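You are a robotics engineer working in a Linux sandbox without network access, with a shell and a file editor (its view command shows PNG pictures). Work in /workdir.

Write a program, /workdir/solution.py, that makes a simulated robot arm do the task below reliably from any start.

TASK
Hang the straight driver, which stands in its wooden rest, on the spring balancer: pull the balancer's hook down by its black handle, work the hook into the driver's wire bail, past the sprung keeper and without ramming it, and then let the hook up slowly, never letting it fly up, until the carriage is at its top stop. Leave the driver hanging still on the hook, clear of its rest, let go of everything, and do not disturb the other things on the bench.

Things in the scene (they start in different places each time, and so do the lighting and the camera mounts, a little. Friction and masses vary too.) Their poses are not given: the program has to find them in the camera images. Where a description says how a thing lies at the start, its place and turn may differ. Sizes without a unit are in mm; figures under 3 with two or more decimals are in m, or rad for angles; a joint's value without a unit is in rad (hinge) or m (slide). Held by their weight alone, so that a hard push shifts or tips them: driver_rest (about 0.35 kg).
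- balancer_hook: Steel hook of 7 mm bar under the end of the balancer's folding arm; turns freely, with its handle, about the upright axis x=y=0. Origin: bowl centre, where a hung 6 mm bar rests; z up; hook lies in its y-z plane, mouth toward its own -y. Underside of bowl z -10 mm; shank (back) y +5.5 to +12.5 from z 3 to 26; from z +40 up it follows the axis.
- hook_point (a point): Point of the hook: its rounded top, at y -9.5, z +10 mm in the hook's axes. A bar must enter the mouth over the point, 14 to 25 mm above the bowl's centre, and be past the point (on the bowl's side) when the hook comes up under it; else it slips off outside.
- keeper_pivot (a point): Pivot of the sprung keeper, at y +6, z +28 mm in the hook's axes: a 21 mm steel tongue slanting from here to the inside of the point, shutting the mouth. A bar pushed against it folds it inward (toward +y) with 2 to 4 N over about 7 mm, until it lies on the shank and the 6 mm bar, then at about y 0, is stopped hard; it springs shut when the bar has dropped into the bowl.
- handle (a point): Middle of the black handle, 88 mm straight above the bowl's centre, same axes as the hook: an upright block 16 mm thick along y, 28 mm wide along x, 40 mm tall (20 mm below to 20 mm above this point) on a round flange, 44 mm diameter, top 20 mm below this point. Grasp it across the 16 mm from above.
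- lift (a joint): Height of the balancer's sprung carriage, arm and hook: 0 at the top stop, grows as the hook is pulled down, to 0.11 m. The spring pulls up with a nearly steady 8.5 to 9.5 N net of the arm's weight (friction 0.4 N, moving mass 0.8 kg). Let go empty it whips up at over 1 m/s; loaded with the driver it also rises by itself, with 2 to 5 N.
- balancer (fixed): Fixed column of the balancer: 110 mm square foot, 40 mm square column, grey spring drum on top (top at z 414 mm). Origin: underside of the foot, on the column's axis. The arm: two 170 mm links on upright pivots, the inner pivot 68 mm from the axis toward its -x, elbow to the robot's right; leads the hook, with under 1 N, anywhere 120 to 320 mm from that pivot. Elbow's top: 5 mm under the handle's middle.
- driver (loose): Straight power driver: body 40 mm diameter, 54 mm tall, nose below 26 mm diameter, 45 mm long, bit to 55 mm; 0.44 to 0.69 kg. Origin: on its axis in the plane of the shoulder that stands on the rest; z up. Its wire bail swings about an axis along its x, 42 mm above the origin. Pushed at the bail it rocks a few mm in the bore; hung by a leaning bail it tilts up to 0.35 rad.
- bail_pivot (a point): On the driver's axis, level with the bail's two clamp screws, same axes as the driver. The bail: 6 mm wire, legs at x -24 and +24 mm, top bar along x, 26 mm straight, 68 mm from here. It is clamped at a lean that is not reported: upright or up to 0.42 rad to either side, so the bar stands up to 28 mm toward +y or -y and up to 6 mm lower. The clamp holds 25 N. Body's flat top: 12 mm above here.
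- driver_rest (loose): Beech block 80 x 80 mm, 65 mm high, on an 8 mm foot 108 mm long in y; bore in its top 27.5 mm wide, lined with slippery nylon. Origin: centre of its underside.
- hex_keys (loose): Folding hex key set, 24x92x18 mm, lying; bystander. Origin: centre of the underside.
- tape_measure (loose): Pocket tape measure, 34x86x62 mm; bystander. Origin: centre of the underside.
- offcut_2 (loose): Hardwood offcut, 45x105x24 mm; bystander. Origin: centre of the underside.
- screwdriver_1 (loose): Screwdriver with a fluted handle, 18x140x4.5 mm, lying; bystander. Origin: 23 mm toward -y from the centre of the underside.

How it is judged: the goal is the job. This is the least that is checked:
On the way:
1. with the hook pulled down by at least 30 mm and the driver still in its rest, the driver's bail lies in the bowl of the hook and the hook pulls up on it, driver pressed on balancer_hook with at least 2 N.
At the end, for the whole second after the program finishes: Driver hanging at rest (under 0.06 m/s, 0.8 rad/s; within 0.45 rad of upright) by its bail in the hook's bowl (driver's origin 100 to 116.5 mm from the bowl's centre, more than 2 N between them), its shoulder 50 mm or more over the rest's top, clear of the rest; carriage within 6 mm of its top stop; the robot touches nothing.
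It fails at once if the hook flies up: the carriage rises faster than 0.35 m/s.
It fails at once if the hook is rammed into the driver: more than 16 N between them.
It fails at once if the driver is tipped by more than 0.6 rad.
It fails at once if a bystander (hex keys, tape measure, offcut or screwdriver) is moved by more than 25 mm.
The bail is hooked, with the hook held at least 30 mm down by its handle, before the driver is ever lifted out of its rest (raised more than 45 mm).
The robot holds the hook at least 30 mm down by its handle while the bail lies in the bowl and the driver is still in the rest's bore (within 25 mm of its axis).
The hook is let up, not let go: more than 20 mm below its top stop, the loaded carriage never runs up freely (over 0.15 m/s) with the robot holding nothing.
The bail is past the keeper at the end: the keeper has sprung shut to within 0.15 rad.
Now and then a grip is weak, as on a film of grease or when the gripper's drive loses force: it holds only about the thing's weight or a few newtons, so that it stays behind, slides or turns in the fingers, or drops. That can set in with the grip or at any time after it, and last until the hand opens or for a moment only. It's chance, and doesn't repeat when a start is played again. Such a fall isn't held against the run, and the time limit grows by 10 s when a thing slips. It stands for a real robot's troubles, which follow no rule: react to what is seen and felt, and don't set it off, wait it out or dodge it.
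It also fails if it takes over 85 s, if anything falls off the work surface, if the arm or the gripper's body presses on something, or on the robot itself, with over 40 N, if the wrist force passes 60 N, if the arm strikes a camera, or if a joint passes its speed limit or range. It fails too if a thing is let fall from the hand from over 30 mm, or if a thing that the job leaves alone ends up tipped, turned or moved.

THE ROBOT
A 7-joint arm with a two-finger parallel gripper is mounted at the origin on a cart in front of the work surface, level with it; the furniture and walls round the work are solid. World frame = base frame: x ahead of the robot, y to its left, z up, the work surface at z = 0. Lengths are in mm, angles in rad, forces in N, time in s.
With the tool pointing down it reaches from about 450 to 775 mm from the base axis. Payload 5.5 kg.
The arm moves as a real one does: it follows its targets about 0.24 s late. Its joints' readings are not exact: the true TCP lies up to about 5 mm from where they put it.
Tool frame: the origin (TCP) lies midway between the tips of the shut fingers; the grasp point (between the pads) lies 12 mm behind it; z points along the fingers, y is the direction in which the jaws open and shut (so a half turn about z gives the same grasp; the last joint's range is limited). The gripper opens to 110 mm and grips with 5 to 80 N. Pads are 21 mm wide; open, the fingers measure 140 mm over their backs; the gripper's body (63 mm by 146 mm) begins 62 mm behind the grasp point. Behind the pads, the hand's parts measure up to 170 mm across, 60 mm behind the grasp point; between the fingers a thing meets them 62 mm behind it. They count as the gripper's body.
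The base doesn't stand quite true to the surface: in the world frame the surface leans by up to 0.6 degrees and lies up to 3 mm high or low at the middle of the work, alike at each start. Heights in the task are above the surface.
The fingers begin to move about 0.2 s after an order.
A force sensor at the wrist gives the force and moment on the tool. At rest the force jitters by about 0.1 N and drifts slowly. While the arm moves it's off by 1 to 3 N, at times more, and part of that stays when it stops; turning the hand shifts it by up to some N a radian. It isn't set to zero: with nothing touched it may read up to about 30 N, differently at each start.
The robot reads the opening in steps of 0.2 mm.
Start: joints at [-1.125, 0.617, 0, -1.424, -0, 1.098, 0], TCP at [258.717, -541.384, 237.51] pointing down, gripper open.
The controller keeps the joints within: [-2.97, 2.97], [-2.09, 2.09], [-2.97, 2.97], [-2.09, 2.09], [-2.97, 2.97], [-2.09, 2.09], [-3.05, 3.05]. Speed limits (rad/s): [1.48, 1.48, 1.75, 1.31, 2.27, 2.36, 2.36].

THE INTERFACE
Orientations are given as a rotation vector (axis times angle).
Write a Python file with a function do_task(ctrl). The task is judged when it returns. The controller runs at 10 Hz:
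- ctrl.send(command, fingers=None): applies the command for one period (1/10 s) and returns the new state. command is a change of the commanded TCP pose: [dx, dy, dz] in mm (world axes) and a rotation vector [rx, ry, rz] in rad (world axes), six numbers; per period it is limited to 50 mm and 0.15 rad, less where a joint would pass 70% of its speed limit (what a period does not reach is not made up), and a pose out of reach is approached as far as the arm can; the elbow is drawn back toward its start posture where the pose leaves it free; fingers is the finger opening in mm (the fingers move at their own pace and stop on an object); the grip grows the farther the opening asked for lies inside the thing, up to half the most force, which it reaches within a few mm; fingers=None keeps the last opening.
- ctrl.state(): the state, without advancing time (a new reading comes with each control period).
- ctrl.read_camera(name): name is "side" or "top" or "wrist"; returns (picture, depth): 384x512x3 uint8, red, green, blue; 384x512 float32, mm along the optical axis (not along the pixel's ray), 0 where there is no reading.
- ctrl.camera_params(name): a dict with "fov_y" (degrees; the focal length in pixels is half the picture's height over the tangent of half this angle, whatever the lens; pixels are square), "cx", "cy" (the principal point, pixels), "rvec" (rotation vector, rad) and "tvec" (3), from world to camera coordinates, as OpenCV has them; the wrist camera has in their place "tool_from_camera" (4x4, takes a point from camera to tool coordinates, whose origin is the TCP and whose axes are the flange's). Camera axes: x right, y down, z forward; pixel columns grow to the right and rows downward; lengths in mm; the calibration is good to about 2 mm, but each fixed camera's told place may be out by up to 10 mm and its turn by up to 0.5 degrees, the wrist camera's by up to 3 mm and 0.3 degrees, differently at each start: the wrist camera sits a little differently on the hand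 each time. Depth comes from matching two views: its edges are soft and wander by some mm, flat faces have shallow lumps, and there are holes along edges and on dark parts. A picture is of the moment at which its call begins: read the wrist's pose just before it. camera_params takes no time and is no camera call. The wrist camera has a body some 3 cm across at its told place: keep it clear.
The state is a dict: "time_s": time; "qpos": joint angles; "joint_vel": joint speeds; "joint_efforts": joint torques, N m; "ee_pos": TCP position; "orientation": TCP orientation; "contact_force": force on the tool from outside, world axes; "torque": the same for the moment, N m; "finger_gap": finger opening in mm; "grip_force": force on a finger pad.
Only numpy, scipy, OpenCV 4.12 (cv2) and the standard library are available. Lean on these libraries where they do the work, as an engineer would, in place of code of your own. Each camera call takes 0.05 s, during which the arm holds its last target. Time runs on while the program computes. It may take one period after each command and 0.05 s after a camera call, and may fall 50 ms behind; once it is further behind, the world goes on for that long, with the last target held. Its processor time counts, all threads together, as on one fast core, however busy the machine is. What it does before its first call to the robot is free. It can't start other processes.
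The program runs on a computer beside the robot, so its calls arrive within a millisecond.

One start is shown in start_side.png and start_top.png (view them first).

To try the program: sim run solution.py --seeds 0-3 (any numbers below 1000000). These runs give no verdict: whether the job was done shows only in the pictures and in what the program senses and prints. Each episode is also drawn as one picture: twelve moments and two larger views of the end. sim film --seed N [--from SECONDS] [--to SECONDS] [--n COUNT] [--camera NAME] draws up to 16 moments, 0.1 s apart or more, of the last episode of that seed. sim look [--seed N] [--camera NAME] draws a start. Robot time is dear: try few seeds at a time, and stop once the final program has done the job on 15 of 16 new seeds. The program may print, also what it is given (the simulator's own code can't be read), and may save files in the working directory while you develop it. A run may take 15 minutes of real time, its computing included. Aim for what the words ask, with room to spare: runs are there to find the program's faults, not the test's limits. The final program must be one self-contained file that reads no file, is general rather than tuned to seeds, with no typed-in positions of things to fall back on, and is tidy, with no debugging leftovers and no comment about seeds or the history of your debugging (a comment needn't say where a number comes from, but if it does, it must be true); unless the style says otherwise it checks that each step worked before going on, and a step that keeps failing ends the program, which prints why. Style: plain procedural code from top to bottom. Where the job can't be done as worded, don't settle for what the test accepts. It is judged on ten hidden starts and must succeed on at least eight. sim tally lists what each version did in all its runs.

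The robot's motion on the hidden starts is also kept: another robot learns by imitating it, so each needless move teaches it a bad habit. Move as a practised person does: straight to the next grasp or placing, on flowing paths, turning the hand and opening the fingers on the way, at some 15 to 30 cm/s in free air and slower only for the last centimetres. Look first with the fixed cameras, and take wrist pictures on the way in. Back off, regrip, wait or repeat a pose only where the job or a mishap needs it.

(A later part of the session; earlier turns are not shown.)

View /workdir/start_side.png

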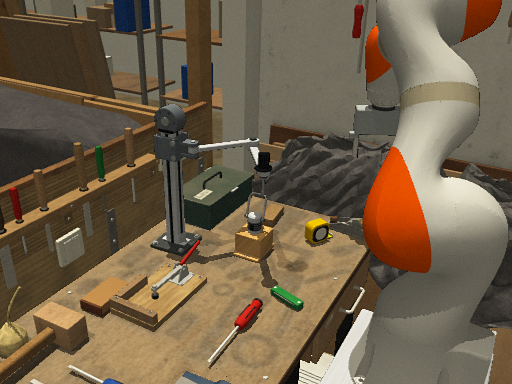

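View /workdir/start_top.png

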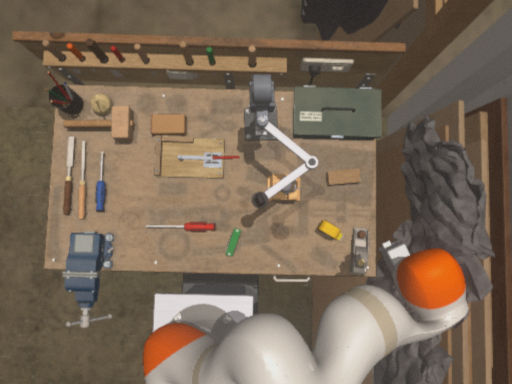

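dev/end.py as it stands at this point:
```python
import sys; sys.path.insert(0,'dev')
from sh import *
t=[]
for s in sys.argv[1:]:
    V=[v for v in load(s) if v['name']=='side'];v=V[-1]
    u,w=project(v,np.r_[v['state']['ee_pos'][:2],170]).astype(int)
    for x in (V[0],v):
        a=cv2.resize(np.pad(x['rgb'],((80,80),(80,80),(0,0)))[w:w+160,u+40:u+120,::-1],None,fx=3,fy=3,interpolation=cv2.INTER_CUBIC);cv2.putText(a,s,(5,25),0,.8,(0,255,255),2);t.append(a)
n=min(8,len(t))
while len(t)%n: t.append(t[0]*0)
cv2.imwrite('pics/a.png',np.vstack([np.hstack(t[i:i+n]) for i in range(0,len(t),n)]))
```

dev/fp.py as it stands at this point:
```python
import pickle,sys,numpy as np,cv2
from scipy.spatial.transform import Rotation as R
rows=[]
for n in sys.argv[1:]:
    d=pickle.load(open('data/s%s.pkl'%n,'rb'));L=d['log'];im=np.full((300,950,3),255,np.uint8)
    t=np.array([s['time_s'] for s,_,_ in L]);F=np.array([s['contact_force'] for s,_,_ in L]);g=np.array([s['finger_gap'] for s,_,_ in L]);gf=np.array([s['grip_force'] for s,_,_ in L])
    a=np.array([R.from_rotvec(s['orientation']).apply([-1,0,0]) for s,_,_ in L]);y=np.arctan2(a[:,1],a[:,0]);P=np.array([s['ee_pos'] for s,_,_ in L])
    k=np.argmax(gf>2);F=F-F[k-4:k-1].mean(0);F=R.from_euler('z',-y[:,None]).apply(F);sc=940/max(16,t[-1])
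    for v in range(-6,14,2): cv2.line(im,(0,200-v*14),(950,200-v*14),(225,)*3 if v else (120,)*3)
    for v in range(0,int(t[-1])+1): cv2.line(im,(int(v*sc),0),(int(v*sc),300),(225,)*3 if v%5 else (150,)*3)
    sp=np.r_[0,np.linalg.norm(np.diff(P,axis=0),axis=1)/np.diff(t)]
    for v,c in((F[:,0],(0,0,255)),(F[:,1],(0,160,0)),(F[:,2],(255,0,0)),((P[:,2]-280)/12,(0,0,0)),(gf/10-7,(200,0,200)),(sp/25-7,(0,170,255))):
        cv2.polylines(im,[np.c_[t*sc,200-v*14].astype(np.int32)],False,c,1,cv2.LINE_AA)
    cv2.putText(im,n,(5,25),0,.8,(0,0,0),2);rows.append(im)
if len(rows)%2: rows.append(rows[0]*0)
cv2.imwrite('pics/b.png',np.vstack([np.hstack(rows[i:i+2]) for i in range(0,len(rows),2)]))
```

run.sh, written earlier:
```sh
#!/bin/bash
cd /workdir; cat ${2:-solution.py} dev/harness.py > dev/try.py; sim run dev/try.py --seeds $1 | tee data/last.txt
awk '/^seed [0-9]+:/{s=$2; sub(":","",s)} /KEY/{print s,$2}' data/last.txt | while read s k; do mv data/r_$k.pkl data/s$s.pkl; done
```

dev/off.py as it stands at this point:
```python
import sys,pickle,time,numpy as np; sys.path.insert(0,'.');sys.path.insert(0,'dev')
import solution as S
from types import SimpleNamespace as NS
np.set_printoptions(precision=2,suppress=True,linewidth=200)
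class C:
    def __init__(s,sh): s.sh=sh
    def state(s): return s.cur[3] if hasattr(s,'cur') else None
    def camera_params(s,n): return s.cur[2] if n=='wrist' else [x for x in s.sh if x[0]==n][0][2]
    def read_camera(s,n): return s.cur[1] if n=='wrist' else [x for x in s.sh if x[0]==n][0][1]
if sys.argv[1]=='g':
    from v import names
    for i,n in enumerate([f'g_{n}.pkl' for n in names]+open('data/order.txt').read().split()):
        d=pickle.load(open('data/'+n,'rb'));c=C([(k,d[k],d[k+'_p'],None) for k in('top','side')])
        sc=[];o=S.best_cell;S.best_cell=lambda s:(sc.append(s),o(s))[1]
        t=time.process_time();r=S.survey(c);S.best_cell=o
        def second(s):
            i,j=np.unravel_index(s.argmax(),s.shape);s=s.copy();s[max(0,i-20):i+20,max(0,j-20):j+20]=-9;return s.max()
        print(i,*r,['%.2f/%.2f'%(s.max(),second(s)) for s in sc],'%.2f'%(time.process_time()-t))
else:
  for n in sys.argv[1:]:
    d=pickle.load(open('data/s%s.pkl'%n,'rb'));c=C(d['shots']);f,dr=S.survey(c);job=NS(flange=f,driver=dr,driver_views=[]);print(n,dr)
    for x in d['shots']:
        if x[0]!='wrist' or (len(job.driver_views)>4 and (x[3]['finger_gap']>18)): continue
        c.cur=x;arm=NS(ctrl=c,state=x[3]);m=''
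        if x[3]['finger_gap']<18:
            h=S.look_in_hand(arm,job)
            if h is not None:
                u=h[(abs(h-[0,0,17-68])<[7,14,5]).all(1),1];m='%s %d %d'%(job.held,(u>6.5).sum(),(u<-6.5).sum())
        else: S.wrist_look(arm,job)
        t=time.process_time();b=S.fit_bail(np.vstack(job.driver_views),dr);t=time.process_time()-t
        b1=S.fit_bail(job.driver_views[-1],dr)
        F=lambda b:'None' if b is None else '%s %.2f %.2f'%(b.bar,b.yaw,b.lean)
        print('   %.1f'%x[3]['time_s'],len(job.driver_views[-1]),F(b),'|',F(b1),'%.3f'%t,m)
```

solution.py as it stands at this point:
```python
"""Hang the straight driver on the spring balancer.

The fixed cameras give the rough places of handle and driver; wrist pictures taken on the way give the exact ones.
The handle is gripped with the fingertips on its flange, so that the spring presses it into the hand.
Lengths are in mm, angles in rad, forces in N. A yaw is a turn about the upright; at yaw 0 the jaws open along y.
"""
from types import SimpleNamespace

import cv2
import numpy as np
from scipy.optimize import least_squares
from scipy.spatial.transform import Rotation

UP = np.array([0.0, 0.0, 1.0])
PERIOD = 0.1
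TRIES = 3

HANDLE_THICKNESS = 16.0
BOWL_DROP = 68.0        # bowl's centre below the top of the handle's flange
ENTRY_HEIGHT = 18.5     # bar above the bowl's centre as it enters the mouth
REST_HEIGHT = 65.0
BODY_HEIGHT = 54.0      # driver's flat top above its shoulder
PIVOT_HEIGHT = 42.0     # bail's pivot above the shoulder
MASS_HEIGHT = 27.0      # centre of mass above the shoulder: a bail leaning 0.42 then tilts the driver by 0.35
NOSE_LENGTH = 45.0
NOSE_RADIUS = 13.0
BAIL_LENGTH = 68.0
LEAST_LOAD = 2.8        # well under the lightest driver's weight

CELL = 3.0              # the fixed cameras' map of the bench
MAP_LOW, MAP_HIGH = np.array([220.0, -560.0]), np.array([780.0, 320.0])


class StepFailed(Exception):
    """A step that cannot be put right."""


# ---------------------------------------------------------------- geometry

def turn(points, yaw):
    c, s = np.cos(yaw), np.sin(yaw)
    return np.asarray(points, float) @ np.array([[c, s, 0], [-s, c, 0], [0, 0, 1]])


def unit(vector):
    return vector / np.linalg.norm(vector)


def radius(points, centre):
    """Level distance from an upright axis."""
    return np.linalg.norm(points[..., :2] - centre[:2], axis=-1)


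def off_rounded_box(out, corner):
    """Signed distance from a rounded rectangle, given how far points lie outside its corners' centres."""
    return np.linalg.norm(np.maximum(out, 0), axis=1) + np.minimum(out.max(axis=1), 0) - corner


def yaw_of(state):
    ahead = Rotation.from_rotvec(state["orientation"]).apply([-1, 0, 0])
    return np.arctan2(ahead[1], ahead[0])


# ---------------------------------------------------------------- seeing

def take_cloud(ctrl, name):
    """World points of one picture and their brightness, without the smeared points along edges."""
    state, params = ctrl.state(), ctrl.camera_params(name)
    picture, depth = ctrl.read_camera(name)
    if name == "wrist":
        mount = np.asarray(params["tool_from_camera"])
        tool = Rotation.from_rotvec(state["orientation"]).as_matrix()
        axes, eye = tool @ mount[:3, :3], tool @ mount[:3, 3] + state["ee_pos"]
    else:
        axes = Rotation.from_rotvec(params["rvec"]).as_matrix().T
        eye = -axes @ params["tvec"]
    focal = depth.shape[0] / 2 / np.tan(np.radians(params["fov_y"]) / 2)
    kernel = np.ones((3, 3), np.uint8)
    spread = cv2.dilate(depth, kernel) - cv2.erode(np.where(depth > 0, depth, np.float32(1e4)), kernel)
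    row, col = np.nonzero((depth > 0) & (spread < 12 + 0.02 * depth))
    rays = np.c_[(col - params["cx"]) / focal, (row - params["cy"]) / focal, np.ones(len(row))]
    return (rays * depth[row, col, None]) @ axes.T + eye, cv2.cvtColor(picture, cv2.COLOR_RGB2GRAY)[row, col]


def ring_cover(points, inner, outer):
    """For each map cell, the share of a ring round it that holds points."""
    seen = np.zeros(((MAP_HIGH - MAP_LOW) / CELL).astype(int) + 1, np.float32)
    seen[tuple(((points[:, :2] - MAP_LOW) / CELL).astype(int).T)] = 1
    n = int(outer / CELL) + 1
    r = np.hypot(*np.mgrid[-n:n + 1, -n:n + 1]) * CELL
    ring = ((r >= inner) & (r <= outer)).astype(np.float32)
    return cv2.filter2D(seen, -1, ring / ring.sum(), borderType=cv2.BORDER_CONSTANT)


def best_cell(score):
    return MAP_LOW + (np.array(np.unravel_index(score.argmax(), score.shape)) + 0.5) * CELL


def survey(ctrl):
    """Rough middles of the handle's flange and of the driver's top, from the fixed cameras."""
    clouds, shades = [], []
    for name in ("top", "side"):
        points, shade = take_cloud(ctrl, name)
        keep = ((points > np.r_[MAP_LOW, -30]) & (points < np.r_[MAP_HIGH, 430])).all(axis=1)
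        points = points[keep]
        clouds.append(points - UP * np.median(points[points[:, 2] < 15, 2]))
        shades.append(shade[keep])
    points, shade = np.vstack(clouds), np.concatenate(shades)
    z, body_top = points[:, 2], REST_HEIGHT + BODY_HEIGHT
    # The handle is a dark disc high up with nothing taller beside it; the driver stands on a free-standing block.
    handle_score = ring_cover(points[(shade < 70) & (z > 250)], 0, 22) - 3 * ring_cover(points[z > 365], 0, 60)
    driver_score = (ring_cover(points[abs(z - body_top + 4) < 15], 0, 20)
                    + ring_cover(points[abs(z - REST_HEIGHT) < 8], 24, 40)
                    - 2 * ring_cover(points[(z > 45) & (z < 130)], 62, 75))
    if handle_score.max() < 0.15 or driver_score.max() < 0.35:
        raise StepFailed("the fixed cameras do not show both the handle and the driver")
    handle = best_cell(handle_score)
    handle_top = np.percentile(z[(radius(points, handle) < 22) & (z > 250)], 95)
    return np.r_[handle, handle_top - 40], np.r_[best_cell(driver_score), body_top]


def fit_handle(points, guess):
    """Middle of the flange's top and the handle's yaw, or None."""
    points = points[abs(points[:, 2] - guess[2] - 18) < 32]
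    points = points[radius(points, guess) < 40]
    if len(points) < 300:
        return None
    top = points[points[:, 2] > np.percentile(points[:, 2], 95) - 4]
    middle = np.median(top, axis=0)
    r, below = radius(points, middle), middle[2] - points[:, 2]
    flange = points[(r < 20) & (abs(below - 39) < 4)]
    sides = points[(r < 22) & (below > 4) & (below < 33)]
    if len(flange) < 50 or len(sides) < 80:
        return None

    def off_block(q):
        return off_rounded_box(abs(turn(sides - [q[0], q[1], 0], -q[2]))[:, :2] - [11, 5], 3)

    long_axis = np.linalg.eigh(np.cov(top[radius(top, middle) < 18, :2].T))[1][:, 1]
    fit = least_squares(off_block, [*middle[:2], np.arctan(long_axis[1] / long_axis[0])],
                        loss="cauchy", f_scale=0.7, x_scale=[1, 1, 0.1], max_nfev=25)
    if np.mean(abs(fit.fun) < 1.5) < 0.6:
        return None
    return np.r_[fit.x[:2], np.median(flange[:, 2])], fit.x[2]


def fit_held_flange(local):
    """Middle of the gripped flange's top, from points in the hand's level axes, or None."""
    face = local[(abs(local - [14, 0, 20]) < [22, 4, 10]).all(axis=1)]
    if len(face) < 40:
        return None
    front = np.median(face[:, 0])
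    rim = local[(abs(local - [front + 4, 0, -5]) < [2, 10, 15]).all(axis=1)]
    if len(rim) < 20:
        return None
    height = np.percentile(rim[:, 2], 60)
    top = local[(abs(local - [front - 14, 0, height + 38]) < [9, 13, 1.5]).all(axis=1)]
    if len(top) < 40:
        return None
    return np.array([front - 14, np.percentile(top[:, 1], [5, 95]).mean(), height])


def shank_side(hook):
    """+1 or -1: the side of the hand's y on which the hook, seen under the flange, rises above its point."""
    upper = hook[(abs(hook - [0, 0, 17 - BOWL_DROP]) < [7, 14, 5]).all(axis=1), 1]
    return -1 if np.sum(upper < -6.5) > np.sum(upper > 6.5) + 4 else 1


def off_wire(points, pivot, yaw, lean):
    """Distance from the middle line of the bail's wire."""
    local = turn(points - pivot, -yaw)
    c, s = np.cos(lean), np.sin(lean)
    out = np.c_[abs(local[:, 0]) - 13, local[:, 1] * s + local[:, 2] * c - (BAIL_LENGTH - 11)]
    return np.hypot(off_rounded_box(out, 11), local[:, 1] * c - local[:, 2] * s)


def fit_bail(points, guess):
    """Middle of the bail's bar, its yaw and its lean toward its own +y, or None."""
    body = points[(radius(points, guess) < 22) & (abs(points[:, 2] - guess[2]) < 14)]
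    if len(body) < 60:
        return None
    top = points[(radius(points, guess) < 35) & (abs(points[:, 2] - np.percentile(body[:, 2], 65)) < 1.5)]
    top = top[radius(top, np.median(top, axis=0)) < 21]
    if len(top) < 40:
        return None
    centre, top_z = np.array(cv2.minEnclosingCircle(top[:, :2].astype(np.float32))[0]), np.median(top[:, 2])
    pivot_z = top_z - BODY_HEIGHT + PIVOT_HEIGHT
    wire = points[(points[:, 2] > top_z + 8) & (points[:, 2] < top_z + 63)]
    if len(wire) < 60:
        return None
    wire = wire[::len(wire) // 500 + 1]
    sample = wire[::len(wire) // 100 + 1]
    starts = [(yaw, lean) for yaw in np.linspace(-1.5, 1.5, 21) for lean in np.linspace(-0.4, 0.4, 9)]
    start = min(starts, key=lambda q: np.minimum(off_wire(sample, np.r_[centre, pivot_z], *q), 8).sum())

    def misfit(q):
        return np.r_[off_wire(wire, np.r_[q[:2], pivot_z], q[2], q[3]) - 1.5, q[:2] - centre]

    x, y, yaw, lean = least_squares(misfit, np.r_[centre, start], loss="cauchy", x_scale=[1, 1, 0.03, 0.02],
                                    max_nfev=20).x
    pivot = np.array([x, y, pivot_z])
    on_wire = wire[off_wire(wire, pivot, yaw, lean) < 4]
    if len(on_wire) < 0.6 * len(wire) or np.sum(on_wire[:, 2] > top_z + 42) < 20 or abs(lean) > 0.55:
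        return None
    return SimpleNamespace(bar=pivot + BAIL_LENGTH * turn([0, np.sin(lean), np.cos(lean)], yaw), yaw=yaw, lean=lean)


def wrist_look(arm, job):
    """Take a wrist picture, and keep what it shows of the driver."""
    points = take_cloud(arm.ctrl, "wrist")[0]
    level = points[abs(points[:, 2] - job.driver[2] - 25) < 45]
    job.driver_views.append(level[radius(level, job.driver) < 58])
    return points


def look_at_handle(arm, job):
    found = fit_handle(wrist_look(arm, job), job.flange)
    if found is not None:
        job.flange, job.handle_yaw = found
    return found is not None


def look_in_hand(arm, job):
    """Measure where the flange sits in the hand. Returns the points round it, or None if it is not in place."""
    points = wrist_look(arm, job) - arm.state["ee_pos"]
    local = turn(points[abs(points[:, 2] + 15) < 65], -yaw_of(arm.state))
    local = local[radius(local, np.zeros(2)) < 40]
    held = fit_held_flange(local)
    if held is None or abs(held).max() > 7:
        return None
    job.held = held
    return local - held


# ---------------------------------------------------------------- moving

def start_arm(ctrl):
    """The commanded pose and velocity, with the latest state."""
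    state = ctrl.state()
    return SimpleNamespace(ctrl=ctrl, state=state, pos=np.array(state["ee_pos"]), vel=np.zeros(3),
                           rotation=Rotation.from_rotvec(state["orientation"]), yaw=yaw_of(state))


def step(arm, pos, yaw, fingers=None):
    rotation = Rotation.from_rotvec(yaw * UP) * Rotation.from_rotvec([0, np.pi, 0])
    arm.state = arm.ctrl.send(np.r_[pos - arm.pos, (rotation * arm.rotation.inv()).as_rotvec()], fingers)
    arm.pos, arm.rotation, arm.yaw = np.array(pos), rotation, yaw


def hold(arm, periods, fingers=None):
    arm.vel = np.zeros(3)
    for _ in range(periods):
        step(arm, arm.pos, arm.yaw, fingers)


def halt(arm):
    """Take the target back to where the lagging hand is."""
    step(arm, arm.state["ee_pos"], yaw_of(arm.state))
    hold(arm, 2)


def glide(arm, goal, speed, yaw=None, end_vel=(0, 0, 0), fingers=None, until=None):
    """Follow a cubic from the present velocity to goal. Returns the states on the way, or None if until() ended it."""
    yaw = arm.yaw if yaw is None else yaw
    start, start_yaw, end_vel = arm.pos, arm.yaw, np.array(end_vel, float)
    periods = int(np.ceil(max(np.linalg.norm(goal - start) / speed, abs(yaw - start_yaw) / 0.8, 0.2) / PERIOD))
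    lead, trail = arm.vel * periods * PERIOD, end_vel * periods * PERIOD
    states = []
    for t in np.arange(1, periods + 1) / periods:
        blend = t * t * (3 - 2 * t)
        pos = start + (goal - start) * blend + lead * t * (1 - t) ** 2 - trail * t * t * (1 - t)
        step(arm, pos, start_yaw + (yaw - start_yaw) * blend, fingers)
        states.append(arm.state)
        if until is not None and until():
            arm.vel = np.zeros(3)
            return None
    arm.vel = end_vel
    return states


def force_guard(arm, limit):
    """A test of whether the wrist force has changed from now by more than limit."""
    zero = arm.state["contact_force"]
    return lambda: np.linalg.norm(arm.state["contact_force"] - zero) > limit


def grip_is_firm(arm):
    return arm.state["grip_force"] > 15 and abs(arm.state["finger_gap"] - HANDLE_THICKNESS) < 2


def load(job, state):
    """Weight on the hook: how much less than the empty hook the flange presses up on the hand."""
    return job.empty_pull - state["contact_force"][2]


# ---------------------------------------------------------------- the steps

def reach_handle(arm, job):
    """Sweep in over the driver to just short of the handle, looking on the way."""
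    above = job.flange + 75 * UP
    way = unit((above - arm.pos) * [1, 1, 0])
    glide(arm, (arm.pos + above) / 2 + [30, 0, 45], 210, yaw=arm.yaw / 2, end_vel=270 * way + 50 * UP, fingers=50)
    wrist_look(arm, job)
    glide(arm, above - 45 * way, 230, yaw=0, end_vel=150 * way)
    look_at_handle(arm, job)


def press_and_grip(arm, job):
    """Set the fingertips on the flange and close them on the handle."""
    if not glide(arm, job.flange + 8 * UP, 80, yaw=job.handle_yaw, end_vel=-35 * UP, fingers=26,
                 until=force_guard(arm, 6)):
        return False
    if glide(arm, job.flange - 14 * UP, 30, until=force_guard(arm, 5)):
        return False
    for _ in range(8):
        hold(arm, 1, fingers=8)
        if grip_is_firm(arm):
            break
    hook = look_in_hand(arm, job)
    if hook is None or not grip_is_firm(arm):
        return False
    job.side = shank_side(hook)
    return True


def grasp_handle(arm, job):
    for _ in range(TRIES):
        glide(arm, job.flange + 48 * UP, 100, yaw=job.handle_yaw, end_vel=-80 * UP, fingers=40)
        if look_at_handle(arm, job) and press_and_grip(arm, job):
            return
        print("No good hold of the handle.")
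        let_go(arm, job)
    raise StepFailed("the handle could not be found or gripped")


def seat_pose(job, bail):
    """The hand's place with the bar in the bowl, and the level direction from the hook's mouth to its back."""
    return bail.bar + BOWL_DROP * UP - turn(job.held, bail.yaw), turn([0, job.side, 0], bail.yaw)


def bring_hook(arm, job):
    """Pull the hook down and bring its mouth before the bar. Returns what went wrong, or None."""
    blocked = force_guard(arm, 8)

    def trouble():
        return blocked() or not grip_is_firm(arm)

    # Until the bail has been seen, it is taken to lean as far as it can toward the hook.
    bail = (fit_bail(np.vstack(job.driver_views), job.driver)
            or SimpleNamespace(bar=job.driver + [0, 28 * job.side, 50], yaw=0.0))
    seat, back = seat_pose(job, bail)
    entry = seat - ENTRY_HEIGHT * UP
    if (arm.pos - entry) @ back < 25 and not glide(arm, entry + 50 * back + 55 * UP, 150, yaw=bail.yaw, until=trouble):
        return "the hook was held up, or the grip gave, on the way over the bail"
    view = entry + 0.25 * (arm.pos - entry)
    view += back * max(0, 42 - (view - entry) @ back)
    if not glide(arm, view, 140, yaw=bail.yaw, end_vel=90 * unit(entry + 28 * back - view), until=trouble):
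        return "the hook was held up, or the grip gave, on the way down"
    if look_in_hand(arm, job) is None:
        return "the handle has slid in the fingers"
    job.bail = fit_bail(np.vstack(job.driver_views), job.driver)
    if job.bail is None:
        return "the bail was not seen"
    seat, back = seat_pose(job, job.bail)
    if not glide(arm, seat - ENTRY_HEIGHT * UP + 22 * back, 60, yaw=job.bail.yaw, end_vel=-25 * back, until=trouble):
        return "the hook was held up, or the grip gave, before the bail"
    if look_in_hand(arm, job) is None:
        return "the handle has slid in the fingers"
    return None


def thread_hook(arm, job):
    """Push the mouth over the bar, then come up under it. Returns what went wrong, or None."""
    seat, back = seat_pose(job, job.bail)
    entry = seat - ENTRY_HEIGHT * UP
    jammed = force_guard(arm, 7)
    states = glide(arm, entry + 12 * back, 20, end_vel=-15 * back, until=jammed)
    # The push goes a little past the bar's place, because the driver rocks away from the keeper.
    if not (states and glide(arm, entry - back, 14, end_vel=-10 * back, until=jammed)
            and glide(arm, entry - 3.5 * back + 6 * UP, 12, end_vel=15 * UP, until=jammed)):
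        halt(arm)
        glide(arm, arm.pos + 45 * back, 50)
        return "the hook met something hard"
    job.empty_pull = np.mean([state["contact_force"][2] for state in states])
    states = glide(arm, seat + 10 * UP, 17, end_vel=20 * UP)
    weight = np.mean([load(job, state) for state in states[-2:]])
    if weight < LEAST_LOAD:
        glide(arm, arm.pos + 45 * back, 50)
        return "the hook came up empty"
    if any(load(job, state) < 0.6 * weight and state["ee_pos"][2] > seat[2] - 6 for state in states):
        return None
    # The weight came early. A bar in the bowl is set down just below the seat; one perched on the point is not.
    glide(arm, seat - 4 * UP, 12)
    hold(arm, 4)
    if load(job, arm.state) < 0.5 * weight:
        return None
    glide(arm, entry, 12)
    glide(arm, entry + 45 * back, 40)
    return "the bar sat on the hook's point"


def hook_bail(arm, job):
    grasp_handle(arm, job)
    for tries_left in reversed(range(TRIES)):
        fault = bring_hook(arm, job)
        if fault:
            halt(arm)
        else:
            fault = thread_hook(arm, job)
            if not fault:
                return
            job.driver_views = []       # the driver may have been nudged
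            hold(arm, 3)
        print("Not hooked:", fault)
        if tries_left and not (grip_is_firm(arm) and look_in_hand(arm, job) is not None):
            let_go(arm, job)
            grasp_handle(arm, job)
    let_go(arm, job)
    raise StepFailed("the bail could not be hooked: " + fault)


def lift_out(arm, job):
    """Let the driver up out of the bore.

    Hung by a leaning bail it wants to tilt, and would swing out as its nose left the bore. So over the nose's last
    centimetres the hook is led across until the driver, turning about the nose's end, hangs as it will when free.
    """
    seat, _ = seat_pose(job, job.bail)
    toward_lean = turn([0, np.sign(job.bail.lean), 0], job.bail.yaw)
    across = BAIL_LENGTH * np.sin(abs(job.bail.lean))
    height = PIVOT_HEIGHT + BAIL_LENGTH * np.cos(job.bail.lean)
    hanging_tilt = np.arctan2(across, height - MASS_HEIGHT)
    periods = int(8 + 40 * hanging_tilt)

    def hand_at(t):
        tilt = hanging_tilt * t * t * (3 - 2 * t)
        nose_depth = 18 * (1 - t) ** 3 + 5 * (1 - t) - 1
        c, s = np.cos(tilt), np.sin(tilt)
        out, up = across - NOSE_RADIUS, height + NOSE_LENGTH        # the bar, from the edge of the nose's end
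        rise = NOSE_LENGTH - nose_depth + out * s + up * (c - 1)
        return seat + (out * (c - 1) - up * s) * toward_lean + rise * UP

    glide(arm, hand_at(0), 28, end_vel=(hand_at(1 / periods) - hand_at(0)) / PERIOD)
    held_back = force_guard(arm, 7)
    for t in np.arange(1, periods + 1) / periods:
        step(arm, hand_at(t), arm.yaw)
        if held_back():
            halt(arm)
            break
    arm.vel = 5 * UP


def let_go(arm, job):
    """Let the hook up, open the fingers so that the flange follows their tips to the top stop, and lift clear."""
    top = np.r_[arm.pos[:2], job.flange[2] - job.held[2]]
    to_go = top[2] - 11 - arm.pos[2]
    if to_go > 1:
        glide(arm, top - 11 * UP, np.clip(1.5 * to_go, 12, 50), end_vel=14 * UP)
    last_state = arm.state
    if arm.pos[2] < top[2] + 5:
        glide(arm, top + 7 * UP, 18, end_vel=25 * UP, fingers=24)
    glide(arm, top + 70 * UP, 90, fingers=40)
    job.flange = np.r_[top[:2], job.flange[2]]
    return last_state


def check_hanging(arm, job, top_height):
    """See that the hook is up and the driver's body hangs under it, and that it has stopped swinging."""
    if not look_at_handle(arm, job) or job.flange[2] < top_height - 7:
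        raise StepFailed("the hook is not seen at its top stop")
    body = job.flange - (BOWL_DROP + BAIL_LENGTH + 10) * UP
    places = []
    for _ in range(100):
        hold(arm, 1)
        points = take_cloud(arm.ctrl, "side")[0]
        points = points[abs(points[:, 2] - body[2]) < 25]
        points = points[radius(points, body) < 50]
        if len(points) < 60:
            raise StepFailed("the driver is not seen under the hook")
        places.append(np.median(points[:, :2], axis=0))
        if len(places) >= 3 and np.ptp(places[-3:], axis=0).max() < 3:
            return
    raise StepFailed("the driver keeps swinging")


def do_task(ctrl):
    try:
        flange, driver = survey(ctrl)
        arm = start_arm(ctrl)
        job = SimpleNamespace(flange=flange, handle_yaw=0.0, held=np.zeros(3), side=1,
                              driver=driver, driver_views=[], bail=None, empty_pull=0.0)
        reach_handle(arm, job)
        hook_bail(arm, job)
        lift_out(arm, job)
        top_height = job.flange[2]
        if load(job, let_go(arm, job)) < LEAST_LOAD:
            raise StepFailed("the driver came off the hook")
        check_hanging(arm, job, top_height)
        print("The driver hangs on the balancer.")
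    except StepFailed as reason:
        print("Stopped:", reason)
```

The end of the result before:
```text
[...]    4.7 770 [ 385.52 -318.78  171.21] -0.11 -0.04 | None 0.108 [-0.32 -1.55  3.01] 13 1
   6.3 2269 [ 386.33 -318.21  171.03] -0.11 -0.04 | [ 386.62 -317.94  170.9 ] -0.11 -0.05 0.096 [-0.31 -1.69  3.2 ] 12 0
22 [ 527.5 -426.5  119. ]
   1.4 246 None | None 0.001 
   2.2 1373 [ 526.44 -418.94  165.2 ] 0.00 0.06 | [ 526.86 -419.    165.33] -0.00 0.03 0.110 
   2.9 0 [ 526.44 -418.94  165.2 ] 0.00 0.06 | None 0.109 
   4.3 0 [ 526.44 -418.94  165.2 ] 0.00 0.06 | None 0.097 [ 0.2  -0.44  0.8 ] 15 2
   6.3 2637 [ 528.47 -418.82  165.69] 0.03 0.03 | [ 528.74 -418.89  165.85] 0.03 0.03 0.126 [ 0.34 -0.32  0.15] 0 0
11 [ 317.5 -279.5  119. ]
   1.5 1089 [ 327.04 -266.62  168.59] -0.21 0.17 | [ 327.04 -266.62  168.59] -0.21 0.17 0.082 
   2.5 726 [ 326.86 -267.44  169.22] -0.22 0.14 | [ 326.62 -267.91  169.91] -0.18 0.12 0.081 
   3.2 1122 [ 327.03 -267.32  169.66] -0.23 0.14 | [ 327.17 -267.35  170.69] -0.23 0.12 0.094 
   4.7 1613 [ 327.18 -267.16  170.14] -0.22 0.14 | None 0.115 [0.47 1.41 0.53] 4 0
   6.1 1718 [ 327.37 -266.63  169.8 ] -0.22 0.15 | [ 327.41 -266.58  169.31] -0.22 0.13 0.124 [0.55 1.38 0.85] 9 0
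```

```bash
cd /workdir; python3 - <<'E'
s=open('solution.py').read()
old=s[s.index("    driver_score = (ring_cover"):s.index("    if handle_score.max()")]
new='''    body = ring_cover(points[abs(z - body_top + 14) < 24], 0, 22)
    block = ring_cover(points[abs(z - REST_HEIGHT) < 8], 24, 40)
    driver_score = np.sqrt(abs(body * block)) - 3 * ring_cover(points[(z > 75) & (z < 130)], 45, 70)
'''
s=s.replace(old,new).replace("driver_score.max() < 0.35","driver_score.max() < 0.15").replace("the driver stands on a free-standing block.","the driver stands alone on top of its block.")
open('solution.py','w').write(s)
E
sed -i 's/return s.max()$/return s.max()/' dev/off.py; python3 dev/off.py g
```

```text
0 [428.5  -78.5  300.39] [ 569.5 -258.5  119. ] ['0.65/0.03', '0.52/0.13'] 0.31
1 [ 434.5  -135.5   299.31] [ 446.5 -348.5  119. ] ['0.58/0.02', '0.59/0.11'] 0.33
2 [455.5 -96.5 302.8] [ 458.5 -195.5  119. ] ['0.65/0.03', '0.65/0.12'] 0.33
3 [470.5  -54.5  300.22] [ 404.5 -255.5  119. ] ['0.50/0.07', '0.66/0.11'] 0.34
4 [509.5   -9.5  299.58] [ 431.5 -279.5  119. ] ['0.55/0.02', '0.63/0.14'] 0.31
5 [485.5  -42.5  300.62] [ 422.5 -240.5  119. ] ['0.55/0.05', '0.72/0.12'] 0.33
6 [ 455.5  -147.5   299.55] [ 455.5 -240.5  119. ] ['0.53/0.01', '0.62/0.13'] 0.32
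7 [455.5  -93.5  300.63] [ 494.5 -213.5  119. ] ['0.56/0.03', '0.48/0.12'] 0.30
8 [ 395.5  -168.5   300.99] [ 413.5 -366.5  119. ] ['0.43/0.01', '0.64/0.13'] 0.32
9 [ 458.5  -180.5   298.94] [ 509.5 -309.5  119. ] ['0.56/0.02', '0.65/0.13'] 0.33
10 [506.5 -66.5 298.9] [ 530.5 -171.5  119. ] ['0.60/0.01', '0.49/0.13'] 0.32
11 [428.5 -51.5 298.7] [ 317.5 -279.5  119. ] ['0.54/0.05', '0.56/0.13'] 0.34
12 [461.5  -39.5  299.64] [ 398.5 -285.5  119. ] ['0.59/0.04', '0.64/0.10'] 0.32
13 [464.5  -42.5  300.48] [ 386.5 -306.5  119. ] ['0.39/0.05', '0.63/0.17'] 0.32
14 [ 440.5  -129.5   301.01] [ 449.5 -207.5  119. ] ['0.60/0.03', '0.70/0.11'] 0.29
15 [488.5  -66.5  299.25] [ 437.5 -246.5  119. ] ['0.45/0.05', '0.73/0.11'] 0.29
16 [ 437.5  -126.5   300.62] [ 434.5 -222.5  119. ] ['0.64/0.06', '0.53/0.12'] 0.27
17 [428.5  -54.5  301.31] [ 479.5 -243.5  119. ] ['0.58/0.06', '0.50/0.11'] 0.27
18 [ 416.5  -102.5   299.88] [ 398.5 -198.5  119. ] ['0.63/0.02', '0.71/0.12'] 0.30
19 [467.5  -36.5  300.36] [ 566.5 -189.5  119. ] ['0.46/0.05', '0.46/0.13'] 0.27
20 [ 434.5  -108.5   301.36] [ 512.5 -234.5  119. ] ['0.64/0.01', '0.44/0.10'] 0.27
21 [428.5  -84.5  301.57] [ 437.5 -156.5  119. ] ['0.45/0.04', '0.66/0.13'] 0.25
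22 [ 425.5  -108.5   299.08] [ 527.5 -423.5  119. ] ['0.49/0.05', '0.52/0.12'] 0.24
23 [434.5  -81.5  298.19] [ 530.5 -258.5  119. ] ['0.55/0.02', '0.41/0.12'] 0.24
```

```bash
cd /workdir; sed -i 's/driver_score.max() < 0.15/driver_score.max() < 0.22/' solution.py; cat >> dev/harness.py <<'E'
_lo=lift_out
def lift_out(arm,job):
    print('bail',job.bail.bar,'yaw %.2f lean %.2f'%(job.bail.yaw,job.bail.lean),'held',job.held,'side',job.side,'seat z %.1f'%seat_pose(job,job.bail)[0][2])
    _lo(arm,job)
E
dev/run.sh 100-105 | grep -v -e KEY -e drawn -e printed; python3 dev/end.py 100 101 102 103 104 105; python3 dev/fp.py 100 101 102 103 104 105
```

View /workdir/pics/a.png

View /workdir/pics/b.png

```text
seed 100: ran (16.2 s)
  peaks (forces smoothed over 0.04 s; joint_speed as a share of its limit): {'wrist_N': 10.47, 'joint_speed': 0.32}
    bail [ 417.98 -164.8   167.2 ] yaw 0.44 lean 0.31 held [0.03 2.13 2.14] side 1 seat z 233.1
    The driver hangs on the balancer.
seed 101: ran (14.8 s)
  peaks (forces smoothed over 0.04 s; joint_speed as a share of its limit): {'wrist_N': 10.81, 'joint_speed': 0.24}
    bail [ 467.22 -260.13  170.01] yaw 0.37 lean -0.06 held [0.47 1.7  2.34] side 1 seat z 235.7
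    The driver hangs on the balancer.
seed 102: ran (15.9 s)
  peaks (forces smoothed over 0.04 s; joint_speed as a share of its limit): {'wrist_N': 10.03, 'joint_speed': 0.25}
    bail [ 468.38 -226.22  161.13] yaw -0.23 lean -0.37 held [ 0.39  0.48 -2.03] side 1 seat z 231.2
    The driver hangs on the balancer.
seed 103: ran (14.75 s, 0.05 s of it while the program computed)
  peaks (forces smoothed over 0.04 s; joint_speed as a share of its limit): {'wrist_N': 9.85, 'joint_speed': 0.25}
    bail [ 458.49 -320.72  168.43] yaw -0.07 lean 0.09 held [ 0.41 -1.29  1.21] side 1 seat z 235.2
    The driver hangs on the balancer.
seed 104: ran (16.0 s)
  peaks (forces smoothed over 0.04 s; joint_speed as a share of its limit): {'wrist_N': 9.68, 'joint_speed': 0.24}
    bail [ 411.63 -260.69  168.92] yaw -0.45 lean -0.19 held [0.58 2.69 1.98] side 1 seat z 234.9
    The driver hangs on the balancer.
seed 105: ran (15.1 s)
  peaks (forces smoothed over 0.04 s; joint_speed as a share of its limit): {'wrist_N': 10.79, 'joint_speed': 0.25}
    bail [ 464.39 -277.62  167.93] yaw 0.02 lean -0.13 held [ 0.33 -2.64  1.29] side 1 seat z 234.6
    The driver hangs on the balancer.
6 run
```

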